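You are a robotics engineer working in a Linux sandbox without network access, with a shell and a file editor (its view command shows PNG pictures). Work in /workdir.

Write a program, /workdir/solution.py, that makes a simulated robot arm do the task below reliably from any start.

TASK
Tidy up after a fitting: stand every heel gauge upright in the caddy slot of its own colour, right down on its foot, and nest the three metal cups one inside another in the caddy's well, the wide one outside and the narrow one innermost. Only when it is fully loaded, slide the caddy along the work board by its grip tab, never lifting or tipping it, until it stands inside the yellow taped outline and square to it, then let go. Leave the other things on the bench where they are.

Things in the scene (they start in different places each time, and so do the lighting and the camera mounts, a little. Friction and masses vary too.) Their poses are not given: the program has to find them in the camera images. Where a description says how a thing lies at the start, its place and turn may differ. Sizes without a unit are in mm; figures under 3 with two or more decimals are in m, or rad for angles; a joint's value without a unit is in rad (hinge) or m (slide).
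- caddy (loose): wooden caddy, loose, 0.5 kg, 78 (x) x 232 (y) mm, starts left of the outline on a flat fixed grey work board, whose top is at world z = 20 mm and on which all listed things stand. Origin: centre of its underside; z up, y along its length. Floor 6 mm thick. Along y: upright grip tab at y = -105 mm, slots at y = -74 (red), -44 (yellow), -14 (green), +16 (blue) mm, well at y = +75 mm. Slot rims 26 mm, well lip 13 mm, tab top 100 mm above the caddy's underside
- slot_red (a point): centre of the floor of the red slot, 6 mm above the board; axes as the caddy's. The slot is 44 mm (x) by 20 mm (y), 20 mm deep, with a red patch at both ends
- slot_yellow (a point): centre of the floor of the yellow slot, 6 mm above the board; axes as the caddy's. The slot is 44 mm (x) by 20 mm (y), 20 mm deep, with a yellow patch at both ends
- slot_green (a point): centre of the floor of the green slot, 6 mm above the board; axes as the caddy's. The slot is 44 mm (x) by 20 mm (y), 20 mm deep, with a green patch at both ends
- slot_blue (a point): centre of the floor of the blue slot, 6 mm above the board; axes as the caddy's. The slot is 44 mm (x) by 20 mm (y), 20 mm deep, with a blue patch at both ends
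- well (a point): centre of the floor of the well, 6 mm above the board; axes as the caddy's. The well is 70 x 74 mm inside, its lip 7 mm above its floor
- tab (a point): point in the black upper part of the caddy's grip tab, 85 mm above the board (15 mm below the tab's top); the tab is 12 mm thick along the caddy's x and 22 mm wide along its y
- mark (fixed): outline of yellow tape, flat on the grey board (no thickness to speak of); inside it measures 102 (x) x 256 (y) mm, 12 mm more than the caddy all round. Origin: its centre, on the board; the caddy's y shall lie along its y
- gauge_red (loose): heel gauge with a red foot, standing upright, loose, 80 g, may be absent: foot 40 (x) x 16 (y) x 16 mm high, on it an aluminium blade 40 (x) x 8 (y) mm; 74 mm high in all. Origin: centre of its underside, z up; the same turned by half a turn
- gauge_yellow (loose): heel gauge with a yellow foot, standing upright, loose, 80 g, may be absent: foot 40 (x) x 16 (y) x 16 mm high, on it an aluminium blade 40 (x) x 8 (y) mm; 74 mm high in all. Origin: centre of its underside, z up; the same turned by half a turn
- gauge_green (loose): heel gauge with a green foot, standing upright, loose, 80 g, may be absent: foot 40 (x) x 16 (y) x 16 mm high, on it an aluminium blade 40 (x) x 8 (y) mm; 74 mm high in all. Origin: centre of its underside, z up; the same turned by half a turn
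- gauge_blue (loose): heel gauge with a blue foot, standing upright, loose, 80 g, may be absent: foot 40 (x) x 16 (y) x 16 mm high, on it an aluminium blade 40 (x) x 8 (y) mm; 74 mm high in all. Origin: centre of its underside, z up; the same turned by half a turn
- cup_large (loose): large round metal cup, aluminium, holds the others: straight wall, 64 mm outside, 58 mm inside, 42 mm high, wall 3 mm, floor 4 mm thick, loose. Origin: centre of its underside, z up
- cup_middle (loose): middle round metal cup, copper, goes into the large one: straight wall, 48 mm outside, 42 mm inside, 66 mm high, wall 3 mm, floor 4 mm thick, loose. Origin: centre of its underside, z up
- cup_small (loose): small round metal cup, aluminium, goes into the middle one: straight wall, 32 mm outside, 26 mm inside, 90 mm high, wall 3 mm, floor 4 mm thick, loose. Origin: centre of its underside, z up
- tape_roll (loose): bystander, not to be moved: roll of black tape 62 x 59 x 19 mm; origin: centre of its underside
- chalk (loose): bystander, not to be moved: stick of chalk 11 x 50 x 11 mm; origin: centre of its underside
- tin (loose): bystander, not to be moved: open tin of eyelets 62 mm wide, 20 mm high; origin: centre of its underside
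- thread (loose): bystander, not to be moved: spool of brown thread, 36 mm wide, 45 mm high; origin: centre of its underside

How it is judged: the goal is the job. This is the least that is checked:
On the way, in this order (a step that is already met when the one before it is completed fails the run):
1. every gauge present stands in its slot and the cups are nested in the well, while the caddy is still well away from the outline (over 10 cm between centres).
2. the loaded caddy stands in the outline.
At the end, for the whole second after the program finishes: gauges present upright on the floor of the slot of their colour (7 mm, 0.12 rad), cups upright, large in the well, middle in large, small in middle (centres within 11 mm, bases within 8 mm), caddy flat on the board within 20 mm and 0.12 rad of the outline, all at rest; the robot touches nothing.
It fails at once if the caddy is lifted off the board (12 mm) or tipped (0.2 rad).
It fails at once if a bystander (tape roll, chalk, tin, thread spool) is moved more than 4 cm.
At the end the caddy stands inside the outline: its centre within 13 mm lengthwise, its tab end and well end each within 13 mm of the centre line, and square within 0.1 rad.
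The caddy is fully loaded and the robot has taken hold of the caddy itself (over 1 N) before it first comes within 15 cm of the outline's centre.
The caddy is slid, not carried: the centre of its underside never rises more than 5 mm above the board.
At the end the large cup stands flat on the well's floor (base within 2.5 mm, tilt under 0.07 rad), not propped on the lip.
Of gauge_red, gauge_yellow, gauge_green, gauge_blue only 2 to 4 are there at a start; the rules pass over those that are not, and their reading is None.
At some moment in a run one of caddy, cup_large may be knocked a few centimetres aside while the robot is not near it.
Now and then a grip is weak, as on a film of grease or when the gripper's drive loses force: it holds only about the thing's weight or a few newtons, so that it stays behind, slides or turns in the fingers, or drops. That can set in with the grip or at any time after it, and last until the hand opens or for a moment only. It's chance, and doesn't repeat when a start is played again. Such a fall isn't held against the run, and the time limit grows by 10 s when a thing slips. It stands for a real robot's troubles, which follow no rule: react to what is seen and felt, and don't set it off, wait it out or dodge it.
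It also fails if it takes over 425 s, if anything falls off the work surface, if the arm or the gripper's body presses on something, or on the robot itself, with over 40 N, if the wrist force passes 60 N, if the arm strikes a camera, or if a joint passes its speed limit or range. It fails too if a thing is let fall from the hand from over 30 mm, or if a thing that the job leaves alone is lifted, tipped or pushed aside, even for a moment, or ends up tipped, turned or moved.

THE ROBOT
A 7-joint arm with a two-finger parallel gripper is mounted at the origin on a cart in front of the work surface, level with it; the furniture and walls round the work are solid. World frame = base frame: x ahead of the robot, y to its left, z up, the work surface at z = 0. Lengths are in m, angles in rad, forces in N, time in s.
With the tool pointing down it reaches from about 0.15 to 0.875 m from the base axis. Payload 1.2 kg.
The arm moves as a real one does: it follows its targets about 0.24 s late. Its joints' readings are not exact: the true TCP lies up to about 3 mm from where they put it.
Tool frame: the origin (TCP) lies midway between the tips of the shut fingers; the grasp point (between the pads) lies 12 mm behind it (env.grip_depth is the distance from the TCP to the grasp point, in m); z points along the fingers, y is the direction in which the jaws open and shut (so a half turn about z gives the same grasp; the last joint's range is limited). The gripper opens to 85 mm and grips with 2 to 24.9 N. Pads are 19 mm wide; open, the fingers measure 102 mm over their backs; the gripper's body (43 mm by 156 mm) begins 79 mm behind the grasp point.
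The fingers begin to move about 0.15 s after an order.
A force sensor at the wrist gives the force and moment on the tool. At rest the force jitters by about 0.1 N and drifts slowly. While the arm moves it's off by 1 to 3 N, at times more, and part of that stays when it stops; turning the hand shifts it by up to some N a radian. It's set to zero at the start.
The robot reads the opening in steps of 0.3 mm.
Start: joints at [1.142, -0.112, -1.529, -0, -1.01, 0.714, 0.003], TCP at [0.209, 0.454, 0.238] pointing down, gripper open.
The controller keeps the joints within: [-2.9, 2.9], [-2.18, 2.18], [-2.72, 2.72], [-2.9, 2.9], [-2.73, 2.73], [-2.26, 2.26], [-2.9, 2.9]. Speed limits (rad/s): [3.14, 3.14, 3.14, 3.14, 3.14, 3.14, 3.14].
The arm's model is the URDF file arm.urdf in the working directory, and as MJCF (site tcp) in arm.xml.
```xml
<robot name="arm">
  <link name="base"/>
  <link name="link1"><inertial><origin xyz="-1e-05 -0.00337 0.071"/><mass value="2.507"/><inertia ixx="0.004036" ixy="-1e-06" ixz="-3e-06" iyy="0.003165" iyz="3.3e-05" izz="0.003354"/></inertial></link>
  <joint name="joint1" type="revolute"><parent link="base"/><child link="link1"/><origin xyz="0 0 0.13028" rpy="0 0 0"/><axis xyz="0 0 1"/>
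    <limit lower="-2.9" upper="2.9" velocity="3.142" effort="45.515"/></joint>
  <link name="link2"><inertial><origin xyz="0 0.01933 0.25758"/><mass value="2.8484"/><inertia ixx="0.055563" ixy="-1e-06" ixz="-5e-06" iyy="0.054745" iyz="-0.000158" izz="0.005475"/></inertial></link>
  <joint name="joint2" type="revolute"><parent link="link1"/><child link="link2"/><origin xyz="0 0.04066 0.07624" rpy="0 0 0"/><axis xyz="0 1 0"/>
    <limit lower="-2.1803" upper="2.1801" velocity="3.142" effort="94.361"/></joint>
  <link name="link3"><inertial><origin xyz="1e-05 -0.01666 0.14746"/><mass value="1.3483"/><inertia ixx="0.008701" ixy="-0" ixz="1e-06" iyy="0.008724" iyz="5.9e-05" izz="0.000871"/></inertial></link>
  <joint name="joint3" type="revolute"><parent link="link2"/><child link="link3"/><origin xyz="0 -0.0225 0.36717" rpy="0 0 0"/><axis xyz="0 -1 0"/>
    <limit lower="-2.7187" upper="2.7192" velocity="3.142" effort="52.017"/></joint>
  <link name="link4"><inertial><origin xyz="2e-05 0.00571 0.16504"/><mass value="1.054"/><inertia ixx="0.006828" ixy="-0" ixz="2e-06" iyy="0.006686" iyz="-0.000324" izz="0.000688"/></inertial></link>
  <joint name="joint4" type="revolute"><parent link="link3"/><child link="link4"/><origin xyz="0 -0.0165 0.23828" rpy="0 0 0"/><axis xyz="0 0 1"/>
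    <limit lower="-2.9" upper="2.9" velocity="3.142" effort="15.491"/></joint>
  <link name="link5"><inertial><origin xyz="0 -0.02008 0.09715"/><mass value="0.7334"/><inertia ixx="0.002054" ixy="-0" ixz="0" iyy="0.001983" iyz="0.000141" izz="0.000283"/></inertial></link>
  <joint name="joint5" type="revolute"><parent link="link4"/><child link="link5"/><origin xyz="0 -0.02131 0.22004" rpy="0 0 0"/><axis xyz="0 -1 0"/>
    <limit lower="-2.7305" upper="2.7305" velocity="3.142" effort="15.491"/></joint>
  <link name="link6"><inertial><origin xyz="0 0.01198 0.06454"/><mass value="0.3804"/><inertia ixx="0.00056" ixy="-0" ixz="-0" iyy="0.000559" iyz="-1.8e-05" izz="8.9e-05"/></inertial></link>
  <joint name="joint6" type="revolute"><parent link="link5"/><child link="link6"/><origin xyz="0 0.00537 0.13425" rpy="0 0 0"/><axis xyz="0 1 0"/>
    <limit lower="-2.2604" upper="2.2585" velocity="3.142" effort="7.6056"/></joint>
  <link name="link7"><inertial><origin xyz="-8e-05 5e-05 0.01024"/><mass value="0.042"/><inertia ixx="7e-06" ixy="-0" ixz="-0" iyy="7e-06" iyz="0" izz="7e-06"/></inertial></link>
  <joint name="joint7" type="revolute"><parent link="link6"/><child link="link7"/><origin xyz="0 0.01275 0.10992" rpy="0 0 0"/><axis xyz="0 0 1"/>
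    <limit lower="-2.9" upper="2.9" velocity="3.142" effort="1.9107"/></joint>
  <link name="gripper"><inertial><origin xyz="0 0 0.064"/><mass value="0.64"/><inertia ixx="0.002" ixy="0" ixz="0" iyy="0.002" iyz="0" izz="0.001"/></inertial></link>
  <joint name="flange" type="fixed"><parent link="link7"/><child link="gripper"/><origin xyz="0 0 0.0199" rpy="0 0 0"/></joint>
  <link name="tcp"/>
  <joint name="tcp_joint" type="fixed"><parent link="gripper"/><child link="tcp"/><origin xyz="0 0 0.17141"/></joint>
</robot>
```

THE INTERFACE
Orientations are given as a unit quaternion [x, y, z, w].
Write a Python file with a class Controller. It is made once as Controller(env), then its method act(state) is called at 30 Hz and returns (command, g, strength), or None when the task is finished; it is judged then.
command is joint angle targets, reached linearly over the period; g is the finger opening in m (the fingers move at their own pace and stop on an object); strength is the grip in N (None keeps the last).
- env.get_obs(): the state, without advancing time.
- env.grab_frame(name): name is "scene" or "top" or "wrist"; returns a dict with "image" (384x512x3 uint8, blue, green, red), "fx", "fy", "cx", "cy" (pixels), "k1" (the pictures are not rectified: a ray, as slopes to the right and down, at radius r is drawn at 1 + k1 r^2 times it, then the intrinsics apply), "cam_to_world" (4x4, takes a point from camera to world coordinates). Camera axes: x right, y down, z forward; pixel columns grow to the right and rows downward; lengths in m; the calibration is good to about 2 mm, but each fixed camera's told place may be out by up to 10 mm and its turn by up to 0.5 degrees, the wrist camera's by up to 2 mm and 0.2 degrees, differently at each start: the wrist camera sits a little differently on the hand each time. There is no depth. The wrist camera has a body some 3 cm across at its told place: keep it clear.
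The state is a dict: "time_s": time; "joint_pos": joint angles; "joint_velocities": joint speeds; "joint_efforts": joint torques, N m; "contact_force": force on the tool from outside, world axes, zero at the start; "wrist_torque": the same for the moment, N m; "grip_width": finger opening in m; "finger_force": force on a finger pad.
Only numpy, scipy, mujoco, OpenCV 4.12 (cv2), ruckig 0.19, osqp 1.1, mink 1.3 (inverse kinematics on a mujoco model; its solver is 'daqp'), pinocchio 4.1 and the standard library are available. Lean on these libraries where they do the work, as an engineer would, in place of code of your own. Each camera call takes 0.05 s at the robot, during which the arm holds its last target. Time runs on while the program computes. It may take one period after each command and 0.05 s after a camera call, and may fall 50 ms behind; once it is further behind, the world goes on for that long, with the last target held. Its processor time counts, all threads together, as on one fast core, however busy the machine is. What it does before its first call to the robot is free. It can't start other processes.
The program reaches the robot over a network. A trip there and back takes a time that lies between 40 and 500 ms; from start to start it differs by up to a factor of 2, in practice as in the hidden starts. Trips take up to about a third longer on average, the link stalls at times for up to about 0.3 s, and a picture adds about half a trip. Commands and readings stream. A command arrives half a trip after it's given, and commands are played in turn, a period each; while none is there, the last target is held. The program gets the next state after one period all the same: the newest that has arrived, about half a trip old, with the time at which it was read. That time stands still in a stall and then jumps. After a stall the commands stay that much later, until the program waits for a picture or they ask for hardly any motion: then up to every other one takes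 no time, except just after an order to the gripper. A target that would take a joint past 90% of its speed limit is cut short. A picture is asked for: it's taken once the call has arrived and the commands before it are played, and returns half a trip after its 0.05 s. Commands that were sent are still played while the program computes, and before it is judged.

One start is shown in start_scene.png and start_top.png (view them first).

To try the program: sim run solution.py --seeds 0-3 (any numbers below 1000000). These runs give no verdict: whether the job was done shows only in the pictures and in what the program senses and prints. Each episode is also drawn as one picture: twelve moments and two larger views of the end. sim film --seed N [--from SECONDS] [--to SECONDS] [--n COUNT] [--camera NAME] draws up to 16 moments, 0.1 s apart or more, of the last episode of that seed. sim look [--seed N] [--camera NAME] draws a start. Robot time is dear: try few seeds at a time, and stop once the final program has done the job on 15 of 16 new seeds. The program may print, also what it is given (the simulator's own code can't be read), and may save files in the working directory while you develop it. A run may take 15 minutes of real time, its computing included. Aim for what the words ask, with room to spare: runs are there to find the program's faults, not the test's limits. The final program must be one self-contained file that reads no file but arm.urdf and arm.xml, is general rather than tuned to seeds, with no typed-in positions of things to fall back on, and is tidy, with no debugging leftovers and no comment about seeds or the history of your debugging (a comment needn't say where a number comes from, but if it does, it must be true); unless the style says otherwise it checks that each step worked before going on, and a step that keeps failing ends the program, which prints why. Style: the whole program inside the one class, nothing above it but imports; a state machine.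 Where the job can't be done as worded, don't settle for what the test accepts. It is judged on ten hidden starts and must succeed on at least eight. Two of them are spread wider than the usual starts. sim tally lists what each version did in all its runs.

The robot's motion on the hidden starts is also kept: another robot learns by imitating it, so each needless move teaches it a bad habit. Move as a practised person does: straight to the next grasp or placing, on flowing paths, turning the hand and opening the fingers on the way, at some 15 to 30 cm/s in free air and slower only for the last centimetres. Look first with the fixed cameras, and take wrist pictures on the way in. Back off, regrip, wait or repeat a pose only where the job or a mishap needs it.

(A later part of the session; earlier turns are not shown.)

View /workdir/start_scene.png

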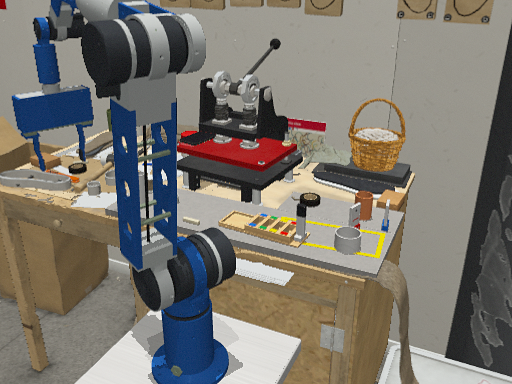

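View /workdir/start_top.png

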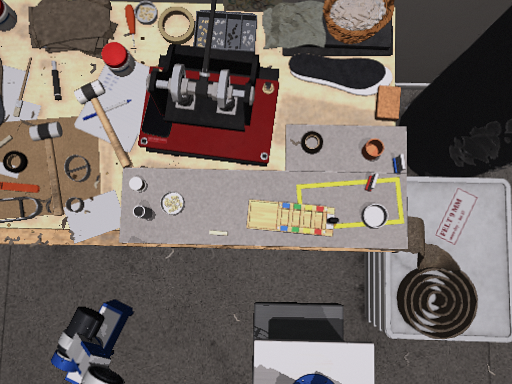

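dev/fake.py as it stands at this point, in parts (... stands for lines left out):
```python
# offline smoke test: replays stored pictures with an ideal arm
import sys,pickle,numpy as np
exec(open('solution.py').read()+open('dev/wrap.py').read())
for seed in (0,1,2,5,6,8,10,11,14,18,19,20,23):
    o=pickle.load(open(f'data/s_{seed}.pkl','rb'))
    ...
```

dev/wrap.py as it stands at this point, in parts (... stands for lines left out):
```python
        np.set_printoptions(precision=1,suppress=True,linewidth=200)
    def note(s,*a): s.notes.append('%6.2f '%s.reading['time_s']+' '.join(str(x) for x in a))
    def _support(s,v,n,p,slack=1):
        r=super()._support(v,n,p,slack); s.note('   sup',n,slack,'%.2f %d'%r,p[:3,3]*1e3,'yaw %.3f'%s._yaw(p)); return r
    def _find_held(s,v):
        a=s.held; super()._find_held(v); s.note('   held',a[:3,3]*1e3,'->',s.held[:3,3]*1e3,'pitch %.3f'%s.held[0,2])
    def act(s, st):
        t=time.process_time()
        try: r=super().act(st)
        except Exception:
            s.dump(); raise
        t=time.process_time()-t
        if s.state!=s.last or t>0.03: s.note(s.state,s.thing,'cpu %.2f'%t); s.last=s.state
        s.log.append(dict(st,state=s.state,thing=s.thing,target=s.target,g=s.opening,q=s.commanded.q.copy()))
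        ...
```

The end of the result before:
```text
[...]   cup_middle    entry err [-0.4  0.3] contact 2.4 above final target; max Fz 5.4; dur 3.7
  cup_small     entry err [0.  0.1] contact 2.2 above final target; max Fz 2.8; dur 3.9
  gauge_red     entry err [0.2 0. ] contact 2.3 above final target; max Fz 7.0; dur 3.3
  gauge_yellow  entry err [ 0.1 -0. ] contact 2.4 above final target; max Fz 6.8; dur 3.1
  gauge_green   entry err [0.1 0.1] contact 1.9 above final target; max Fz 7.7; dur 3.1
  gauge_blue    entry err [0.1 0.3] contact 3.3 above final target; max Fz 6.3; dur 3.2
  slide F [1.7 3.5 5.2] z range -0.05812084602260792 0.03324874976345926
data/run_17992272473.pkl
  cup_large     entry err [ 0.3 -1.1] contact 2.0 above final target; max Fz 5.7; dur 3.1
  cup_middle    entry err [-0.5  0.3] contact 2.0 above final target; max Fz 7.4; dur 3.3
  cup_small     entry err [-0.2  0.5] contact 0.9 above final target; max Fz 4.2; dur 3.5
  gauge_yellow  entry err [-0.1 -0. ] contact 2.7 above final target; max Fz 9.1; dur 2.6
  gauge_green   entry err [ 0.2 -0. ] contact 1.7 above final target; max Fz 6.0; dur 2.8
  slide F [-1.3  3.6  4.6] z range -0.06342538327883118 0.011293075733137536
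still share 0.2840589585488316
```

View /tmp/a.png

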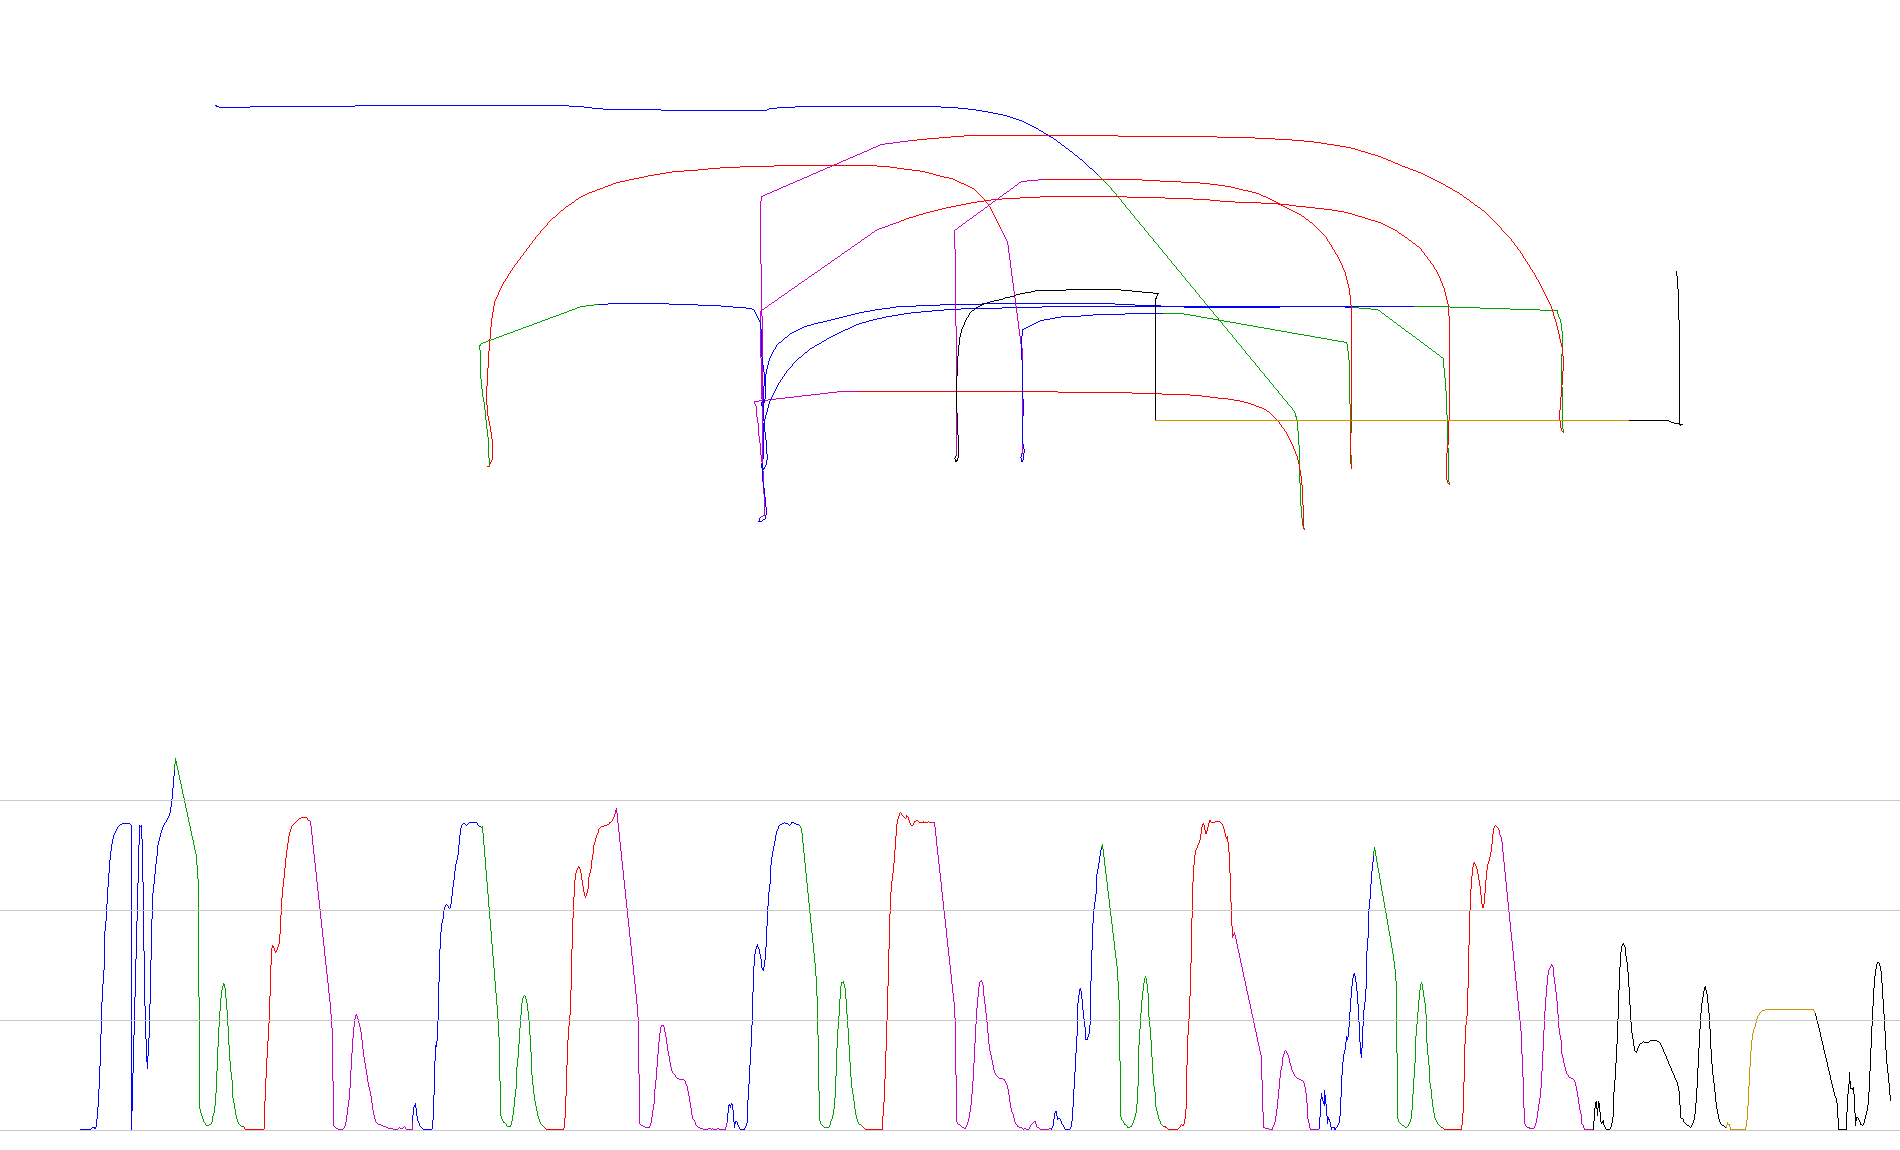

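```bash
cd /workdir; cp solution.py dev/v1.py; python - <<'E'
s=open('solution.py').read()
def rep(a,b):
    global s
    assert s.count(a)==1,(s.count(a),a); s=s.replace(a,b)
def between(a,b,new):
    global s
    i=s.index(a); j=s.index(b,i); s=s[:i]+new+s[j:]

between("    def _choose(self):","    def _retry(",'''    def _choose(self):
        """The cups go in first, from the widest; then the gauges; then the caddy is moved."""
        self.thing = next((name for name in self.wanted if name not in self.loaded), "caddy")
        yield from ()
        if self.thing == "caddy":
            return "reach_tab"
        return "reach" if self.thing in self.poses else "hunt"

    def _reach(self):
        """Goes above the thing, opening the fingers, and finds it with the wrist camera."""
        name, known = self.thing, self.poses[self.thing]
        yield from self._travel(self._raised(self._grip_pose(name), self.DEPTH[name] + 0.03), self._span(name))
        view = self._look_wrist()
        guess = known if name in self.seen else self._standing(known)
        for reach in (0.012, 0.07):
            pose, _ = self._search(view, name, guess, reach, 0.25)
            pose = self._fit(view, name, pose, self.SEEN_CLOSE if self.loaded else self.SEEN_FIRST)
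            if self._support(view, name, pose) > self.SURE:
                break
        else:
            return self._misplaced(name, f"{name} is not where it was")
        self.poses[name] = self._standing(pose, pose[2, 3])
        self.seen.add(name)
        if np.linalg.norm((pose - known)[:2, 3]) > 0.04:
            return self._retry(f"{name} has moved", "reach")
        return "grasp"

    def _grasp(self):
        """Lowers the fingers round the thing, closes them and checks the grip."""
        name = self.thing
        grip = self._grip_pose(name)
        if (yield from self._lower(grip, self.DEPTH[name], self._blocked())):
            return self._retry(f"the fingers hit something beside {name}", "reach")
        if not (yield from self._close(self._width(name), self.HOLD_FORCE)):
            yield from self._open(self._span(name))
            return self._retry(f"no firm grip on {name}", "reach")
        x, _, z = self._apply(np.linalg.inv(grip), self.poses.pop(name)[:3, 3])
        self.held = self._pose((x, 0, z), (0, np.pi, 0))
        return "carry"

    def _carry(self):
        """Lifts the thing over to above its place."""
        if (yield from self._travel(self._raised(self._seat_pose(), 0.04), watch=self._dropped)):
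            return self._lost()
        return "align"

    def _align(self):
        """Finds the thing in the fingers, the caddy and its load in one wrist picture."""
        name = self.thing
        view = self._look_wrist()
        yield from ()
        if self._dropped():
            return self._lost()
        if not self._find_held(view) or abs(self.held[0, 2]) > 0.15:
            return self._retry(f"{name} has turned in the fingers", "put_down")
        if not self._find_caddy(view):
            return self._retry("cannot make out the caddy", "find_caddy")
        astray = self._check_load(view)
        if astray:
            return self._misplaced(astray, f"{astray} is not in its place", "put_down")
        shift, turn = self._difference(self.target, self._seat_pose())
        if np.linalg.norm(shift[:2]) > 0.02 or np.linalg.norm(turn) > 0.15:
            return self._retry(f"{name} or the caddy has shifted", "carry")
        return "seat"

    def _seat(self):
        """Lowers the thing into its place and lets go once it is felt to stand on the floor."""
        name, seat = self.thing, self._seat_pose()
        entry = self.ENTRY[name]
        straight = self._needed_height([seat])[0] - seat[2, 3] - 0.028
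        down = yield from self._set_down(seat, min(straight, self.target[2, 3] - seat[2, 3] - 0.015), entry + 0.006)
        if self._dropped():
            return self._lost()
        if not down:
            yield from self._move(self._raised(seat, entry + 0.035), self.APPROACH_SPEED)
            return self._retry(f"{name} caught on the rim", "align")
        self.poses[name], self.held = seat @ self.held, None
        self.loaded[name] = np.linalg.inv(self.poses["caddy"]) @ self.poses[name]
        if not (yield from self._open(self.width + (0.008 if name in self.CUPS else 0.006))):
            return self._give_up("the fingers do not open")
        return "choose"

    def _hunt(self):
        """Looks for a thing that has fallen, first where it was last known and then along the board."""
        name = self.thing
        for place in self._lookouts(self.last_known[name]):
            yield from self._travel(self._down((*place, self.board_z + 0.15), 0), 0.085)
            view = self._look_wrist()
            if self._in_view(view, "caddy") and self._find_caddy(view) and self._is_seated(view, name):
                return "choose"
            pose = self._find_fallen(view, name, place)
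            if pose is not None:
                self.poses[name] = pose
                self.seen.add(name)
                return "inspect"
            if name in self.GAUGES and name not in self.seen:
                self.wanted.remove(name)
                return "choose"
        return self._give_up(f"cannot find {name} on the board")

    def _inspect(self):
        """Looks closely at how a fallen thing lies; for a cup, also at which end is open."""
        name, pose = self.thing, self.poses[self.thing]
        yaw = 0.0
        if abs(pose[2, 2]) < 0.7:
            yaw = (np.arctan2(pose[1, 2], pose[0, 2]) + np.pi / 2) % np.pi - np.pi / 2
        hand = self._down(self._centre(name, pose) + (0, 0, 0.07), yaw)
        yield from self._travel(hand @ self._pose((-0.025, 0, 0)), 0.085)
        view = self._look_wrist()
        pose, score = self._refine(view, name, pose)
        if score < self.SURE:
            return self._misplaced(name, f"cannot make out how {name} lies")
        if name in self.CUPS:
            pose = self._mouth_checked(view, name, pose)
        self.poses[name] = pose
        if pose[2, 2] > 0.99:
            self.poses[name] = self._standing(pose, pose[2, 3])
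            return "reach"
        return "pick_up"

    def _pick_up(self):
        """Takes hold of a fallen thing with the hand leaning so that it can then stand it up."""
        name = self.thing
        plan = self._plan_pick_up(name)
        if plan is None:
            return self._give_up(f"there is no room to take hold of {name} where it has fallen")
        grip, width = plan
        opening, before = min(width + 0.018, 0.085), grip @ self._pose((0, 0, -0.035))
        yield from self._travel(before, opening, speed=self.TURNING_SPEED)
        yield from self._move(before, self.APPROACH_SPEED)
        blocked = yield from self._move(grip, self.CREEP_SPEED, self._blocked())
        if blocked or not (yield from self._close(width, self.TAB_FORCE)):
            yield from self._open(opening)
            yield from self._move(before, self.APPROACH_SPEED)
            return self._misplaced(name, f"no firm grip on {name}")
        self.held = np.linalg.inv(grip) @ self.poses.pop(name)
        return "put_down"

    def _put_down(self):
        """Sets what the hand holds on a free part of the board, to take hold of it afresh."""
        name = self.thing
        hand = self._plan_put_down(self.held, self.target, self.commanded.q, self.width)
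        if hand is None:
            return self._give_up(f"there is no room to set {name} down")
        if not (yield from self._travel(self._raised(hand, 0.03), watch=self._dropped, speed=self.TURNING_SPEED)):
            yield from self._set_down(hand, 0.03, 0.02)
        if self._dropped():
            return self._lost()
        pose, self.held = hand @ self.held, None
        self.poses[name] = self._standing(pose) if pose[2, 2] > 0.9 else pose
        if not (yield from self._open(min(self.width + 0.02, 0.085))):
            return self._give_up("the fingers do not open")
        return "choose" if pose[2, 2] > 0.9 else "inspect"

    def _search_caddy(self):
        """Moves the arm out of the top camera's view and finds the caddy anew."""
        aside = self._down((self.BOARD[0][0][0] - 0.07, self.target[1, 3], self.board_z + 0.2), 0)
        if (yield from self._travel(aside, watch=None if self.held is None else self._dropped)):
            return self._lost()
        yield from self._wait(2.0, self._arrived)
        for name in ("caddy", *self.loaded):
            del self.poses[name]
        view = self._look_fixed("top")
        pose, score = self._candidates(view, "caddy", self._stances("caddy"), 3)[0]
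        if score < 0.35:
            return self._give_up("cannot find the caddy")
        self._put_caddy(self._fit(view, "caddy", pose, self.ON_BOARD))
        return "choose" if self.held is None else "carry"

    def _reach_tab(self):
        """Goes above the grip tab and checks the caddy, its load and the outline."""
        known = self.poses["caddy"]
        yield from self._travel(self._raised(self._tab_pose(), 0.055), self.TAB_SPAN)
        view = self._look_wrist()
        if not self._find_caddy(view):
            return self._retry("cannot make out the caddy", "find_caddy")
        astray = self._check_load(view)
        if astray:
            return self._misplaced(astray, f"{astray} is not in its place", "choose")
        self._find_mark(view)
        if np.linalg.norm((self.poses["caddy"] - known)[:2, 3]) > 0.04:
            return self._retry("the caddy has moved", "reach_tab")
        return "grasp_tab"

    def _grasp_tab(self):
        """Takes hold of the tab across its thickness, which lets the hand steer the caddy."""
        if (yield from self._lower(self._tab_pose(), 0.027, self._blocked())):
            return self._retry("the fingers hit something beside the tab", "reach_tab")
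        if not (yield from self._close(self._width("caddy"), self.TAB_FORCE)):
            yield from self._open(self.TAB_SPAN)
            return self._retry("no firm grip on the tab", "reach_tab")
        self.caddy_in_hand = np.linalg.inv(self.target) @ self.poses["caddy"]
        return "slide"

    def _slide(self):
        """Draws the caddy along the board into the outline."""
        slipped = yield from self._play(self._plan_slide(), self._dropped)
        yield from self._wait(0.2)
        if slipped or self._dropped():
            self._put_caddy(self._standing(self._hand() @ self._pose((0.04, 0, 0)) @ self.caddy_in_hand))
            yield from self._open(self.TAB_SPAN)
            return self._retry("the tab slipped out of the fingers", "reach_tab")
        return "check_outline"

    def _check_outline(self):
        """Compares caddy and outline in one wrist picture, still holding the tab."""
        view = self._look_wrist()
        expected = self._standing(view.hand @ self.caddy_in_hand)
        self._put_caddy(expected)
        if self._find_caddy(view):
            self._find_mark(view)
            error = self._ends_apart(self.poses["caddy"], self.poses["mark"])
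            if error < 0.005:
                return "leave"
            if self._ends_apart(self.poses["caddy"], expected) < 0.006 and not self._dropped():
                return self._retry(f"the caddy stands {error * 1e3:.0f} mm off", "slide")
        yield from self._open(self.TAB_SPAN)
        return self._retry("the tab has shifted in the fingers", "reach_tab")

    def _leave(self):
        """Lets go and lifts the hand clear."""
        if not (yield from self._open(self.TAB_SPAN)):
            return self._give_up("the fingers do not open")
        yield from self._move(self._raised(self.target, 0.07), self.APPROACH_SPEED)
        print(f"{self.reading['time_s']:.1f} s: the caddy stands in the outline with " + ", ".join(self.loaded))
        return "done"

''')
between("    def _lost(self):","    # ------------------------------------------------------------------ grips",'''    def _misplaced(self, name, reason, state="hunt"):
        """Forgets where a thing is (and the cups that were in it), so that it will be looked for."""
        cups = list(self.CUPS)
        for gone in cups[cups.index(name):] if name in self.loaded and name in cups else [name]:
            if gone in self.poses:
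                self.last_known[gone] = self._centre(gone, self.poses.pop(gone))
                self.loaded.pop(gone, None)
        return self._retry(reason, state)

    def _lost(self):
        self.last_known[self.thing], self.held = self.slipped_at, None
        return self._retry(f"{self.thing} slipped out of the fingers", "hunt")

''')
between("    def _entry_depth(","    def _down(",'''    def _centre(self, name, pose):
        return self._apply(pose, np.array((0, 0, self._height(name) / 2)))

''')
between("    def _seat_pose(","    def _tab_pose(",'''    def _place(self, name):
        """Where a thing belongs, in the caddy's frame."""
        if name in self.GAUGES:
            return self._pose((0, self.SLOT_Y[name.split("_")[1]], self.FLOOR))
        if name == "cup_large":
            return self._pose((0, self.WELL_Y, self.FLOOR))
        outer = list(self.CUPS)[list(self.CUPS).index(name) - 1]
        return self._pose(self.loaded[outer][:3, 3] + (0, 0, self.CUP_FLOOR))

    def _seat_pose(self):
        """Where the hand is when the thing it holds stands in its place. A cup may go in turned."""
        def turned(yaw):
            return place @ self._pose(rotvec=(0, 0, yaw)) @ np.linalg.inv(self.held)

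        place = self.poses["caddy"] @ self._place(self.thing)
        if self.thing in self.GAUGES:
            return turned(0)
        return next((turned(yaw) for yaw in (0, -0.4, 0.4, -0.8) if self._clearance(turned(yaw), self.width)[1] > 0.012),
                    turned(0))

''')
rep("return self._clearance(self._down(position, yaw), opening, name) - 0.008 * abs(yaw)","fingers, rest = self._clearance(self._down(position, yaw), opening, name)\n            return min(fingers, rest - 0.005, 0.015) - 0.008 * abs(yaw)")
between("    def _clearance(","    # ------------------------------------------------------------------ looking",'''    def _ends_apart(self, pose, other):
        """The furthest that an end of the caddy moves between two poses, along or across it."""
        ends = np.array(((0, 0.116, 0), (0, -0.116, 0)))
        return np.abs(self._apply(np.linalg.inv(other) @ pose, ends) - ends)[:, :2].max()

    def _clearance(self, hand, opening, ignore=None):
        """How near, up to 2 cm, the fingers and the rest of the hand come to anything but `ignore`."""
        def geoms(names):
            ids = [self.twin.body(name).id for name in names]
            return np.flatnonzero(np.isin(self.twin.geom_bodyid, ids) & (self.twin.geom_group != 1))

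        def least(own, rest):
            centres, radii = self.twin_data.geom_xpos, self.twin.geom_rbound
            near = cdist(centres[own], centres[rest]) < radii[own, None] + radii[rest] + 0.02
            return min((mujoco.mj_geomDistance(self.twin, self.twin_data, own[i], rest[j], 0.02, None)
                        for i, j in np.argwhere(near)), default=0.02)

        others = {name: pose for name, pose in self.poses.items() if name != ignore}
        others["board"] = self._pose((0, 0, self.board_z - self.BOARD_Z))
        self._arrange_twin({**others, **self._hand_bodies(hand, opening)})
        return least(geoms(("left", "right")), geoms(others)), least(geoms(("hand", "camera")), geoms(others))

    def _reachable(self, joints, hands):
        """The joints at the end if the arm can follow the hand through the poses, else None."""
        self.trial.update(joints)
        for start, goal in itertools.pairwise(hands):
            if not 0.28 < np.linalg.norm(self._apply(goal, np.array((0, 0, -0.3)))[:2]) < 0.8:
                return None
            for hand in self._between(start, goal, np.linspace(0.1, 1, 10)):
                self._follow(self.trial, hand, 3, 0.3)
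                shift, turn = self._difference(self._tcp(self.trial), hand)
                if np.linalg.norm(shift) > 0.002 or np.linalg.norm(turn) > 0.02:
                    return None
        return self.trial.q.copy()

    def _plan_pick_up(self, name):
        """The best grip on a fallen thing, as (hand, width), that also lets it be set down."""
        pose, height = self.poses[name], self._height(name)
        if name in self.CUPS:
            level = np.arctan2(pose[2, 1], pose[2, 0])
            jaws = [(level + a, self._width(name)) for a in np.arange(12) * np.pi / 6]
        else:
            jaws = [(a * np.pi / 2, 0.040 if a % 2 else 0.008) for a in range(4)]
        options = []
        for (spin, width), lean in itertools.product(jaws, np.radians((0, 30, 45, 60, 135, -30, -45, -60, -135))):
            along = max(height / 2, 0.026) if lean else height - 0.008
            axis = pose @ self._pose((0, 0, along), (0, 0, spin)) @ self._pose(rotvec=(0, np.pi + lean, 0))
            if axis[2, 2] > -0.45:
                continue
            for depth in (0.012, 0.008, 0.004, 0.001, -0.002):
                hand, opening = axis @ self._pose((0, 0, depth)), min(width + 0.018, 0.085)
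                fingers, rest = np.min([self._clearance(hand @ self._pose((0, 0, -back)), opening, name)
                                        for back in (0, 0.02)], axis=0)
                if fingers > 0.0005 and rest > 0.01 and (depth > 0.002 or width == 0.040):
                    tilt = np.arccos(-hand[2, 2])
                    options.append((max(tilt, abs(lean)) + abs(hand[2, 1]) + abs(lean) / 4 - 15 * depth, hand, width))
                    break
        for _, hand, width in sorted(options, key=lambda option: option[0])[:12]:
            joints = self._reachable(self.commanded.q, [self.target, self._raised(hand, 0.08), hand])
            if joints is not None and self._plan_put_down(np.linalg.inv(hand) @ pose, hand, joints, width) is not None:
                return hand, width
        return None

    def _plan_put_down(self, held, start, joints, width):
        """A hand pose that sets the held thing on a free spot: upright or, if the grip does not
        allow that, on its side."""
        name, hand = self.thing, np.linalg.inv(held)
        if hand[2, 2] > 0:
            hand = self._pose((0, 0, width / 2)) @ max(
                (self._pose(rotvec=a * np.pi / 2 * hand[:3, 1]) @ hand for a in (-1, 1)), key=lambda pose: -pose[2, 2])
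        spots = self._board_points(0.02, 0.045)
        spots = spots[~self._occupied(spots, name, 0.045)]
        spots = spots[cdist(spots[:, :2], self._cloud("press")[:, :2]).min(axis=1) > 0.09]
        spots = spots[np.argsort(np.linalg.norm(spots[:, :2] - start[:2, 3], axis=1))]
        for spot in spots[::3][:12] + (0, 0, self.board_z):
            options = [self._pose(spot, (0, 0, yaw)) @ hand for yaw in np.arange(12) * np.pi / 6]
            for option in sorted(options, key=lambda pose: np.linalg.norm(self._difference(start, pose)[1]))[:8]:
                fingers, rest = self._clearance(option, min(width + 0.02, 0.085), name)
                way = [start, self._raised(start, 0.08), self._raised(option, 0.08), option,
                       self._raised(option, 0.08), self._down(spot + (0, 0, 0.12), 0)]
                if fingers > 0.002 and rest > 0.012 and self._reachable(joints, way) is not None:
                    return option
        return None

    def _plan_slide(self):
        """Legs that take the caddy to the outline: straight if that clears the bystanders, else
        with the sideways part done sooner. The arm yields under the drag, so it aims a little beyond."""
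        goal = self._standing(self.poses["mark"], self.poses["caddy"][2, 3]) @ np.linalg.inv(self.caddy_in_hand)
        shift, turn = self._difference(self._hand(), goal)
        shift[2] = 0
        shift *= 1 + self.DRAG_YIELD / max(np.linalg.norm(shift), 0.03)
        along = self._leg((0, shift[1], 0), self.SLIDE_SPEED)
        others = [self._cloud(name) for name in self.BYSTANDERS if name in self.poses]
        plans = []
        for share in (1.0, 0.6, 0.35):
            length = max(abs(shift[0]), self.TURN_RADIUS * np.linalg.norm(turn))
            speed = np.clip(length / max(share * (along.duration - 0.2), 0.3), 0.005, self.SLIDE_SPEED)
            legs, gap = [along, self._leg((shift[0], 0, 0), speed, turn)], np.inf
            for clock, cloud in itertools.product(np.linspace(0.1, 1, 19) * along.duration, others):
                caddy = self._along(self.target, legs, clock) @ self.caddy_in_hand
                outside = np.abs(self._apply(np.linalg.inv(caddy), cloud)[:, :2]) - self.shapes["caddy"][0].half[:2]
                gap = min(gap, outside.max(axis=1).min())
            plans.append((min(gap, 0.012), legs))
        return max(plans, key=lambda plan: plan[0])[1]

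    def _lookouts(self, first):
        """Places above which to hold the hand so as to see the whole board, from `first` outwards."""
        points, places = self._board_points(0.02, 0.02)[:, :2], []
        place = first[:2]
        while len(points):
            place = points[np.linalg.norm(points - place, axis=1).argmin()] if places else place
            nearby = points[np.abs(points - place).max(axis=1) < self.HUNT_REACH]
            places.append(nearby.mean(axis=0) if places else place)
            points = points[np.abs(points - places[-1]).max(axis=1) > self.HUNT_REACH - 0.015]
        return places

''')
between("    def _find_held(self","    def _put_caddy(",'''    def _find_held(self, view):
        """Updates the thing's pose in the hand, and says whether it could be made out. It is taken
        to sit as it was gripped unless having slid or turned explains the picture clearly better."""
        name, others = self.thing, self._others(view, self.thing)
        pads, expected = view.hand @ self._pose((0, 0, -self.env.grip_depth)), view.hand @ self.held
        firm = self._fit(view, name, expected, self.HELD_FIRM, pads)
        centred = self._pose(view.hand[:3, 1] * (view.hand[:3, 1] @ (firm - expected)[:3, 3])) @ expected
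        slid, _ = self._best(view, name, [centred], self._grid((0, 0, 0.024), 0.0005) @ view.hand[:3, :3].T, 0, others)
        options = [(firm, 1.0), (self._fit(view, name, slid, self.HELD_SLID, pads), 0.93)]
        if max(self._support(view, name, pose) for pose, _ in options) < 0.85:
            offsets = self._grid((0.01, 0, 0.022), 0.002) @ view.hand[:3, :3].T
            turned = [self._best(view, name, [pads @ self._pose(rotvec=(0, a, 0)) @ np.linalg.inv(pads) @ centred],
                                 offsets, 1, others, 100) for a in np.arange(-16, 17) * 0.04]
            options += [(self._fit(view, name, pose, self.HELD_TURNED, pads), 0.85)
                        for pose, _ in sorted(turned, key=lambda result: -result[1])[:4]]
        pose, _ = max(options, key=lambda option: option[1] * self._support(view, name, option[0], 0))
        view.blockers[name] = pose
        if self._support(view, name, pose) < 0.5:
            return False
        held = np.linalg.inv(view.hand) @ pose
        pitch = np.arctan2(held[0, 2], held[2, 2])
        self.held = self._pose(held[:3, 3], (0, pitch if abs(held[0, 2]) > 0.03 else np.pi, 0))
        return True

''')
rep('''            if self._support(view, "caddy", pose)[0] > 0.7:''','''            if self._support(view, "caddy", pose) > self.SURE:''')
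rep('''    def _find_mark(self, view):''','''    def _in_view(self, view, name):
        """Whether enough of a thing shows in the picture to judge it."""
        edges = self._features(view, name, self.poses[name], self._others(view, name)).edges
        return len(edges) > 0.2 * len(self.models[name].points)

    def _is_seated(self, view, name):
        """Whether the picture shows a thing down in its place; if so, notes it as loaded."""
        caddy, place = self.poses["caddy"], self._place(name)
        results = []
        for rise in (0, self.ENTRY[name]) if name in self.GAUGES else (0,):
            pose, _ = self._search(view, name, self._raised(caddy @ place, rise), 0.005, 0.04)
            pose = self._fit(view, name, pose, self.IN_PLACE)
            results.append((self._support(view, name, pose), np.linalg.inv(caddy) @ pose))
        score, found = results[0]
        if score < 0.55 or results[-1][0] > 1.1 * score or np.any(np.abs(found - place)[:2, 3] > self.PLAY[name]):
            return False
        self.loaded[name] = self._standing(found, place[2, 3])
        self.poses[name] = caddy @ self.loaded[name]
        return True

    def _check_load(self, view):
        """The first thing in view that should be in the caddy and is not, if any."""
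        return next((name for name in list(self.loaded)
                     if self._in_view(view, name) and not self._is_seated(view, name)), None)

    def _find_fallen(self, view, name, place):
        """Searches the board and the caddy around `place` for a thing lying in any way."""
        points = np.r_[place, 0] + self._grid((self.HUNT_REACH, self.HUNT_REACH, 0), 0.006)
        points = points[self._on_board(points, 0.0)]
        free = ~self._occupied(points, name, 0.0)
        local = self._apply(np.linalg.inv(self.poses["caddy"]), points)[:, :2]
        on_caddy = points[np.all(np.abs(local) < self.shapes["caddy"][0].half[:2] + 0.01, axis=1)]
        points = np.vstack([points[free], on_caddy + (0, 0, self.FLOOR), on_caddy + (0, 0, 0.026)])
        rough = []
        for side in (points[:, 1] < place[1], points[:, 1] >= place[1]):
            if side.any():
                middle = points[side].mean(axis=0)
                rough += [self._best(view, name, [self._pose(middle) @ stance], points[side] - middle, 4, {}, 40)
                          for stance in self._fallen_stances(name)]
        results, tried = [], []
        for pose, _ in sorted(rough, key=lambda result: -result[1]):
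            centre = self._centre(name, pose)
            if len(results) < 30 and sum(np.linalg.norm(centre - other) < 0.025 for other in tried) < 10:
                tried.append(centre)
                results.append(self._refine(view, name, pose))
        pose, score = max(results, key=lambda result: result[1], default=(None, 0))
        return pose if score > self.SURE else None

    def _refine(self, view, name, pose):
        """Fits all six freedoms of a thing from a rough pose; returns the pose and its support."""
        pose, _ = self._search(view, name, pose, 0.008, 0.15)
        for _ in range(2):
            pose = self._fit(view, name, pose, self.FALLEN, self._pose(self._centre(name, pose)))
            lowest = self._apply(pose, self.models[name].points)[:, 2].min()
            pose = self._raised(pose, max(self.board_z - lowest, 0))
        shown = len(self._features(view, name, pose, self._others(view, name)).edges)
        return pose, self._support(view, name, pose) * min(shown / (0.3 * len(self.models[name].points)), 1)

    def _mouth_checked(self, view, name, pose):
        """A cup's pose, end for end if need be: the end facing the camera is the open one if the
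        rim's inner edge shows there."""
        radius, height = self.CUPS[name]
        reverse = pose @ self._pose((0, 0, height), (np.pi, 0, 0))
        if self._apply(np.linalg.inv(pose), view.eye)[2] < height / 2:
            pose, reverse = reverse, pose
        features = self._features(view, name, pose, self._others(view, name))
        local = self._apply(np.linalg.inv(pose), features.edges)
        inner = (local[:, 2] > height - 1e-4) & (np.linalg.norm(local[:, :2], axis=1) < radius - 0.002)
        rim = SimpleNamespace(edges=features.edges[inner], normals=features.normals[inner])
        return pose if not inner.any() or len(self._match(view, rim, 1.0)[0]) > 0.35 * inner.sum() else reverse

    def _find_mark(self, view):''')
rep('''        self.measured.update(np.array(self.reading["joint_pos"]))
        return self.measured.get_transform_frame_to_world("tcp", "site").as_matrix()
''','''        self.measured.update(np.array(self.reading["joint_pos"]))
        return self._tcp(self.measured)

    @staticmethod
    def _tcp(configuration):
        return configuration.get_transform_frame_to_world("tcp", "site").as_matrix()
''')
rep('''        return self.reading["grip_width"] < self._width(self.thing) - 0.004
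''','''        """Whether the fingers have closed past what they held; notes where that was first felt."""
        if self.slipped_at is None and self.reading["grip_width"] < self.width - 0.004:
            self.slipped_at = self._hand()[:3, 3]
        return self.slipped_at is not None
''')
between("    def _close(self","    # ------------------------------------------------------------------ motion",'''    def _close(self, width, strength):
        """Grips, and says whether the fingers press firmly on something of the given width."""
        def touching():
            return self.reading["grip_width"] < width + 0.003

        yield from self._wait(0.15)
        self.opening, self.strength, self.width, self.slipped_at = 0.0, strength, width, None
        if not (yield from self._wait(2.0, touching)):
            return False
        firm = yield from self._wait(0.6, lambda: self.reading["finger_force"] > 0.5 * strength)
        return firm and not self._dropped()

    def _open(self, opening):
        """Lets go, and says whether the fingers have opened."""
        self.opening = opening
        return (yield from self._wait(2.5, lambda: self.reading["grip_width"] > self.width + 0.002
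                                      and self.reading["finger_force"] < 1))

    def _set_down(self, hand, straight, slow):
        """Lowers what is held to the pose `hand` until it is felt to stand; says whether it got there."""
        def low():
            return self._hand()[2, 3] < hand[2, 3] + 0.0045

        def standing():
            return self._force()[2] - rest > 2.0 and low()

        def trouble():
            return self._dropped() or (blocked() and not low())

        rest, blocked = self._force()[2], self._blocked()
        stopped = yield from self._lower(self._raised(hand, -0.0012), straight, trouble, slow)
        for _ in range(3):
            yield from self._wait(1.5, lambda: stopped or trouble() or standing() or self._arrived(0.0008))
            stopped = stopped or trouble()
            if stopped or standing():
                break
            stopped = yield from self._move(self._raised(self.target, -0.002), self.CREEP_SPEED, trouble)
        return not stopped and low()

''')
rep("0.2 * np.linalg.norm(turn), 1e-5)","self.TURN_RADIUS * np.linalg.norm(turn), 1e-5)")
rep("start=0.0, times=times,\n                               duration=times[-1], progress=np.array([trajectory.at_time(t)[0][0] for t in times]) / length)","length=length,\n                               start=0.0, duration=times[-1], times=times, progress=progress)")
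rep("        return SimpleNamespace(shift=np.array(shift, float)","        progress = np.array([trajectory.at_time(t)[0][0] for t in times]) / length\n        return SimpleNamespace(shift=np.array(shift, float)")
rep("leg.progress * np.linalg.norm(leg.shift), leg.times)\n",'''leg.progress * leg.length, leg.times)

    def _along(self, origin, legs, clock):
        """The pose that overlapping legs have led to at a given time."""
        done = np.array([np.interp(clock - leg.start, leg.times, leg.progress) for leg in legs])
        return self._shifted(origin, done @ [leg.shift for leg in legs], done @ [leg.turn for leg in legs])
''')
between("            done = np.array([np.interp(clock - leg.start, leg.times, leg.progress) for leg in legs])\n            self.target","            self._follow(self.commanded","            self.target = self._along(origin, legs, clock)\n")
rep("def _follow(self, configuration, hand, steps=2):",'def _follow(self, configuration, hand, steps=2, largest=0.035):\n        """Moves a configuration to a hand pose, no joint by more than `largest` in each step."""')
rep("min(1, 0.035 / ","min(1, largest / ")
between("        probes = [((0, reach, 0)","        hands, needed =",'''        probes = [((0, reach, 0), 0.028, 0.02), ((0, -reach, 0), 0.028, 0.02), (self.mount[:3, 3], 0.03, 0.035),
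                  ((0, 0.06, -0.08), 0.035, 0.02), ((0, -0.06, -0.08), 0.035, 0.02), ((0, 0, -0.3), 0.09, 0.1)]
        if self.held is not None:
            radius = max(self._width(self.thing) / 2, 0.02)
            margin = 0.028 + radius * (self.held[2, 2] > -0.95)
            probes += [(self._apply(self.held, np.array((0, 0, z))), radius + 0.022, margin)
                       for z in (0, self._height(self.thing))]
''')
rep("def _travel(self, goal, opening=None, watch=None):","def _travel(self, goal, opening=None, watch=None, speed=TRAVEL_SPEED):")
between("        across = self._leg((*shift[:2], 0), self.TRAVEL_SPEED","        start, end = self.target",'''        across = self._leg((*shift[:2], 0), speed, turn)
        needed = self._needed_height(self._between(self.target, goal, across.progress), opening or 0.0)
''')
rep("self._leg((0, 0, peak - start), self.TRAVEL_SPEED), self._leg((0, 0, end - peak), self.TRAVEL_SPEED)","self._leg((0, 0, peak - start), speed), self._leg((0, 0, end - peak), speed)")
rep("across.progress * np.linalg.norm(shift[:2]) / 0.01","across.progress * across.length / 0.01")
rep('''    @staticmethod
    def _grid(''','''    def _shifted(self, pose, shift, turn):
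        """The pose moved, and turned about its own origin."""
        return self._pose(pose[:3, 3] + shift, turn) @ self._pose(-pose[:3, 3]) @ pose

    def _between(self, start, goal, shares):
        shift, turn = self._difference(start, goal)
        return [self._shifted(start, share * shift, share * turn) for share in shares]

    @staticmethod
    def _grid(''')
between("        back = self._pose(-pose[:3, 3]) @ pose\n","\n    def _search(","        return [self._shifted(pose, 0, (0, 0, a)) for a in self._grid((reach, 0, 0), step)[:, 0]]\n")
between("    def _support(","    def _register(",'''    def _support(self, view, name, pose, slack=1):
        """How well a picture bears out a pose, from 0 to 1."""
        features = self._features(view, name, pose, self._others(view, name))
        return self._scores(view, features, np.zeros((1, 3)), slack)[0]

''')
rep('''"hand": [box((0, 0, -131), (43, 156, 80))],''','''"hand": [box((0, 0, -131), (43, 156, 80)), tube(35, 0, -265, -171), tube(85, 0, -345, -265)],''')
rep('''        low, high = np.min(self.BOARD, axis=(0, 2)), np.max(self.BOARD, axis=(0, 2))
        places = np.r_[(low + high) / 2, 0] + self._grid((*(high - low) / 2, 0), step)
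        places = places[self._on_board(places, 0.012) & ~self._occupied(places, name, 0.015)]
''','''        places = self._board_points(step, 0.012)
        places = places[~self._occupied(places, name, 0.015)]
''')
rep('''    def _candidates(''','''    def _board_points(self, step, margin):
        low, high = np.min(self.BOARD, axis=(0, 2)), np.max(self.BOARD, axis=(0, 2))
        points = np.r_[(low + high) / 2, 0] + self._grid((*(high - low) / 2, 0), step)
        return points[self._on_board(points, margin)]

    def _candidates(''')
rep('''    def _occupied(''','''    def _fallen_stances(self, name):
        """The ways a gauge or cup may come to rest, with its middle at x = y = 0."""
        tilts = [(a, 0, 0) for a in (0.3, 0.8, 1.25, np.pi / 2)]
        yaws = np.arange(24) * np.pi / 12
        if name in self.GAUGES:
            tilts = [(a, 0, 0) for a in (0.3, 0.7, 1.15, 1.64)] + [(0, a, 0) for a in (0.4, 1.0, np.pi / 2)]
        poses = [self._pose(rotvec=(0, 0, yaw)) @ self._pose(rotvec=tilt) for tilt in tilts for yaw in yaws]
        return self._stances(name) + [
            self._pose((*-self._centre(name, pose)[:2], self.board_z - (self.models[name].points @ pose[2, :3]).min())) @ pose
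            for pose in poses]

    def _occupied(''')
rep("if score > 0.43 and","if score > 0.41 and")
between("    # How far the fingertips reach","    def __init__",'''    IN_PLACE = (0.002, 0.002, 0.0005, 0.004, 0.004, 0.03)
    FALLEN = (0.005, 0.005, 0.005, 0.15, 0.15, 0.15)
    SURE = 0.68                 # the support in a wrist picture at which a pose is believed
    HUNT_REACH = 0.11           # how far to either side of the hand a fallen thing is looked for

    # How far the fingertips reach below a thing's top, how far it goes down past the rim of its
    # place, and how far off centre (x, y) it may be seen there.
    DEPTH = {"cup_large": 0.017, "cup_middle": 0.021, "cup_small": 0.021, **dict.fromkeys(GAUGES, 0.023)}
    ENTRY = {"cup_large": 0.007, "cup_middle": 0.038, "cup_small": 0.062, **dict.fromkeys(GAUGES, 0.020)}
    PLAY = {"cup_large": (0.0045, 0.008), **dict.fromkeys(("cup_middle", "cup_small", *GAUGES), 0.007)}
    TAB_SPAN = 0.036
    HOLD_FORCE, TAB_FORCE, BLOCKED_FORCE = 18.0, 24.9, 7.0
    TRAVEL_SPEED, TURNING_SPEED, APPROACH_SPEED, SLIDE_SPEED, CREEP_SPEED = 0.28, 0.2, 0.16, 0.12, 0.045
    TURN_RADIUS = 0.2           # a turn of the hand is paced like a move along an arc of this radius
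    DRAG_YIELD = 0.006          # how far the hand trails its target when it drags the caddy
    MAX_TRIES = 7

''')
s=s.replace("HELD_TURNED = (0.002, 0.002, 0.002, 0.003, 0.03, 0.005)\n\n","HELD_TURNED = (0.002, 0.002, 0.002, 0.003, 0.03, 0.005)\n")
rep("self.commanded, self.measured = mink.Configuration(arm), mink.Configuration(arm)","self.commanded, self.measured, self.trial = (mink.Configuration(arm) for _ in range(3))")
between("        self.tries = {}\n",'        self.state = "survey"','''        self.caddy_in_hand = None       # likewise for the caddy
        self.width = 0.0                # of what the fingers last closed on
        self.slipped_at = None          # where the hand was when that was felt to be gone
        self.seen = set()               # the things that the wrist camera has confirmed
        self.last_known = {}            # where to start looking for those that have gone astray
        self.tries = {}

        self.states = {
            "survey": self._survey, "choose": self._choose, "reach": self._reach, "grasp": self._grasp,
            "carry": self._carry, "align": self._align, "seat": self._seat,
            "reach_tab": self._reach_tab, "grasp_tab": self._grasp_tab, "slide": self._slide,
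            "check_outline": self._check_outline, "leave": self._leave,
            "hunt": self._hunt, "inspect": self._inspect, "pick_up": self._pick_up,
            "put_down": self._put_down, "find_caddy": self._search_caddy}
''')
open('solution.py','w').write(s)
w=open('dev/wrap.py').read()
w=w.replace("""r=super()._support(v,n,p,slack); s.note('   sup',n,slack,'%.2f %d'%r,p[:3,3]*1e3,'yaw %.3f'%s._yaw(p)); return r""","""r=super()._support(v,n,p,slack)
        if slack and not s.quiet: s.note('   sup',n,'%.2f'%r,p[:3,3]*1e3,'yaw %.3f up %.3f'%(s._yaw(p),p[2,2]))
        return r
    quiet=False
    def _find_fallen(s,v,n,place):
        s.quiet=True; r=super()._find_fallen(v,n,place); s.quiet=False
        s.note('   fallen',n,place*1e3)
        if r is not None: s._support(v,n,r)
        return r""").replace("a=s.held; super()._find_held(v);","a=s.held; r=super()._find_held(v);").replace("""'pitch %.3f'%s.held[0,2])""","""'pitch %.3f'%s.held[0,2]); return r""")
open('dev/wrap.py','w').write(w)
E
python - <<'E'
import sys; sys.path.insert(0,'dev')
from replay import *
sup=C._support; out=[]
def S(v,n,p,slack=1):
    r=sup(v,n,p,slack)
    if slack: out.append('%s %.2f'%(n.split('_')[-1],r))
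    return r
C._support=S
for fn in runs():
  for f in pickle.load(open(fn,'rb'))['pics']:
    if f['state'] in('align','reach_tab') :
        v=load(f); out.clear(); t=time.process_time()
        if C.held is not None: C._find_held(v)
        C._find_caddy(v); out.append('|'); a=C._check_load(v)
        print('%.1f'%f['obs']['time_s'],C.thing,' '.join(out),'ASTRAY '+a if a else '','%.2fs'%(time.process_time()-t),np.round([(C.loaded[n]-C._place(n))[:2,3]*1e3 for n in C.loaded],0).tolist())
E
```

```text
7.5 cup_large large 0.82 large 0.83 large 0.82 caddy 0.94 |  0.18s []
17.9 cup_middle middle 0.79 middle 0.79 middle 0.79 caddy 0.94 | large 0.82  0.20s [[2.0, 0.0]]
29.6 cup_small small 0.75 small 0.75 small 0.75 caddy 0.92 | large 0.88 middle 0.92  0.21s [[2.0, 1.0], [1.0, 0.0]]
40.1 gauge_red red 0.82 red 0.82 red 0.82 caddy 0.96 | large 0.95 middle 0.91 small 0.99  0.22s [[2.0, 1.0], [1.0, 1.0], [-1.0, 1.0]]
49.8 gauge_yellow yellow 0.80 yellow 0.80 yellow 0.80 caddy 0.15 caddy 0.92 | large 0.87 middle 0.89 small 1.00 red 0.96 red 0.90  0.34s [[2.0, 1.0], [4.0, -0.0], [0.0, 1.0], [0.0, 0.0]]
51.1 gauge_yellow yellow 0.80 yellow 0.81 yellow 0.80 caddy 0.93 | large 0.87 middle 0.91 small 0.98 red 0.89 red 0.85  0.26s [[2.0, 1.0], [4.0, -0.0], [0.0, -0.0], [1.0, 1.0]]
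60.6 gauge_green green 0.82 green 0.81 green 0.82 caddy 0.92 | large 0.88 middle 0.91 small 0.99 red 0.86 red 0.82 yellow 0.91 yellow 0.81  0.27s [[2.0, 1.0], [4.0, -0.0], [0.0, 0.0], [1.0, 1.0], [0.0, 1.0]]
64.8 gauge_green green 0.41 green 0.39 green 0.65 caddy 0.86 | large 0.92 middle 0.94 small 0.99 red 0.87 red 0.69 yellow 0.90 yellow 0.76  0.28s [[1.0, 1.0], [4.0, -0.0], [1.0, 0.0], [1.0, 0.0], [1.0, 0.0]]
66.7 gauge_green green 0.73 green 0.52 green 0.73 caddy 0.93 | large 0.87 middle 0.84 small 0.99 red 0.94 red 0.95 yellow 0.87 yellow 0.56  0.28s [[3.0, 1.0], [4.0, -0.0], [1.0, 1.0], [1.0, 1.0], [5.0, 0.0]]
71.2 gauge_green green 0.76 green 0.75 green 0.76 caddy 0.92 | large 0.86 middle 0.83 small 0.98 red 0.92 red 0.92 yellow 0.93 yellow 0.92  0.28s [[3.0, 1.0], [4.0, -2.0], [0.0, 3.0], [1.0, 0.0], [-1.0, 0.0]]
80.4 gauge_blue blue 0.82 blue 0.83 blue 0.82 caddy 0.92 | large 0.87 middle 0.85 small 0.99 red 0.87 red 0.88 yellow 0.87 yellow 0.81 green 0.92 green 0.84  0.30s [[3.0, 1.0], [4.0, 0.0], [1.0, -0.0], [1.0, 1.0], [1.0, 0.0], [1.0, 2.0]]
84.5 gauge_blue blue 0.38 blue 0.44 blue 0.72 caddy 0.90 | large 0.85 middle 0.85 small 0.93 red 0.92 red 0.55 yellow 0.84 yellow 0.67 green 0.93 green 0.83  0.30s [[2.0, 1.0], [4.0, 0.0], [1.0, -1.0], [1.0, 1.0], [1.0, 1.0], [1.0, 1.0]]
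86.3 gauge_blue blue 0.74 blue 0.74 blue 0.74 caddy 0.93 | large 0.75 middle 0.80 small 0.97 red 0.92 red 0.78 yellow 0.93 yellow 0.97 green 0.95 green 0.93  0.29s [[3.0, 1.0], [4.0, 0.0], [1.0, 0.0], [1.0, 1.0], [1.0, 1.0], [-0.0, 2.0]]
92.4 caddy caddy 0.82 | red 0.76 red 0.56 yellow 0.90 yellow 0.46 green 0.90 green 0.37  0.14s [[0.0, 0.0], [-0.0, 0.0], [-0.0, 0.0], [0.0, 0.0], [1.0, 1.0], [1.0, 2.0], [-0.0, -0.0]]
10.6 cup_large large 0.73 large 0.73 large 0.73 caddy 0.93 |  0.16s []
20.5 cup_middle middle 0.80 middle 0.80 middle 0.80 caddy 0.93 | large 0.66  0.18s [[0.0, 0.0]]
29.1 cup_small small 0.71 small 0.71 small 0.71 caddy 0.93 | large 0.79 middle 0.91  0.19s [[0.0, 0.0], [2.0, 0.0]]
39.7 gauge_red red 0.73 red 0.73 red 0.73 caddy 0.95 | large 0.94 middle 0.96 small 0.98  0.21s [[1.0, 3.0], [0.0, 1.0], [-0.0, -1.0]]
48.7 gauge_yellow yellow 0.74 yellow 0.75 yellow 0.74 caddy 0.92 | large 0.95 middle 0.96 small 0.97 red 0.82 red 0.75  0.24s [[1.0, 3.0], [0.0, 2.0], [-1.0, 1.0], [1.0, 0.0]]
57.9 gauge_green green 0.76 green 0.76 green 0.76 caddy 0.91 | large 0.91 middle 0.94 small 0.98 red 0.65 red 0.56 yellow 0.81 yellow 0.75  0.27s [[-0.0, 3.0], [1.0, 2.0], [-1.0, -0.0], [0.0, 0.0], [0.0, 0.0]]
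67.3 gauge_blue blue 0.75 blue 0.76 blue 0.75 caddy 0.92 | large 0.87 middle 0.92 small 0.92 red 0.88 red 0.80 yellow 0.64 yellow 0.61 ASTRAY gauge_yellow 0.27s [[-1.0, 3.0], [0.0, 1.0], [0.0, -1.0], [0.0, -0.0], [0.0, 0.0], [0.0, 0.0]]
72.6 caddy caddy 0.86 | red 0.93 red 0.55 yellow 0.96 yellow 0.42 green 0.95 green 0.36  0.15s [[0.0, -0.0], [0.0, 0.0], [0.0, 0.0], [0.0, -1.0], [1.0, 3.0], [-0.0, 0.0], [0.0, 0.0]]
9.8 cup_large large 0.91 large 0.91 large 0.91 caddy 0.96 |  0.07s []
19.0 cup_middle middle 0.89 middle 0.89 middle 0.89 caddy 0.95 | large 0.93  0.09s [[1.0, -0.0]]
28.5 cup_small small 0.86 small 0.87 small 0.86 caddy 0.92 | large 0.94 middle 0.95  0.11s [[1.0, 0.0], [0.0, -1.0]]
37.8 gauge_yellow yellow 0.81 yellow 0.81 yellow 0.81 caddy 0.96 | large 0.99 middle 0.96 small 1.00  0.20s [[1.0, 1.0], [-0.0, -0.0], [1.0, -0.0]]
45.7 gauge_green green 0.79 green 0.80 green 0.79 caddy 0.95 | large 0.97 middle 0.98 small 0.98 yellow 0.82 yellow 0.82  0.24s [[1.0, 0.0], [-0.0, 0.0], [-0.0, 1.0], [2.0, -1.0]]
50.4 caddy caddy 0.87 | yellow 0.90 yellow 0.52 green 0.96 green 0.25  0.11s [[0.0, 0.0], [0.0, 0.0], [-0.0, 0.0], [3.0, 0.0], [1.0, 1.0]]
```

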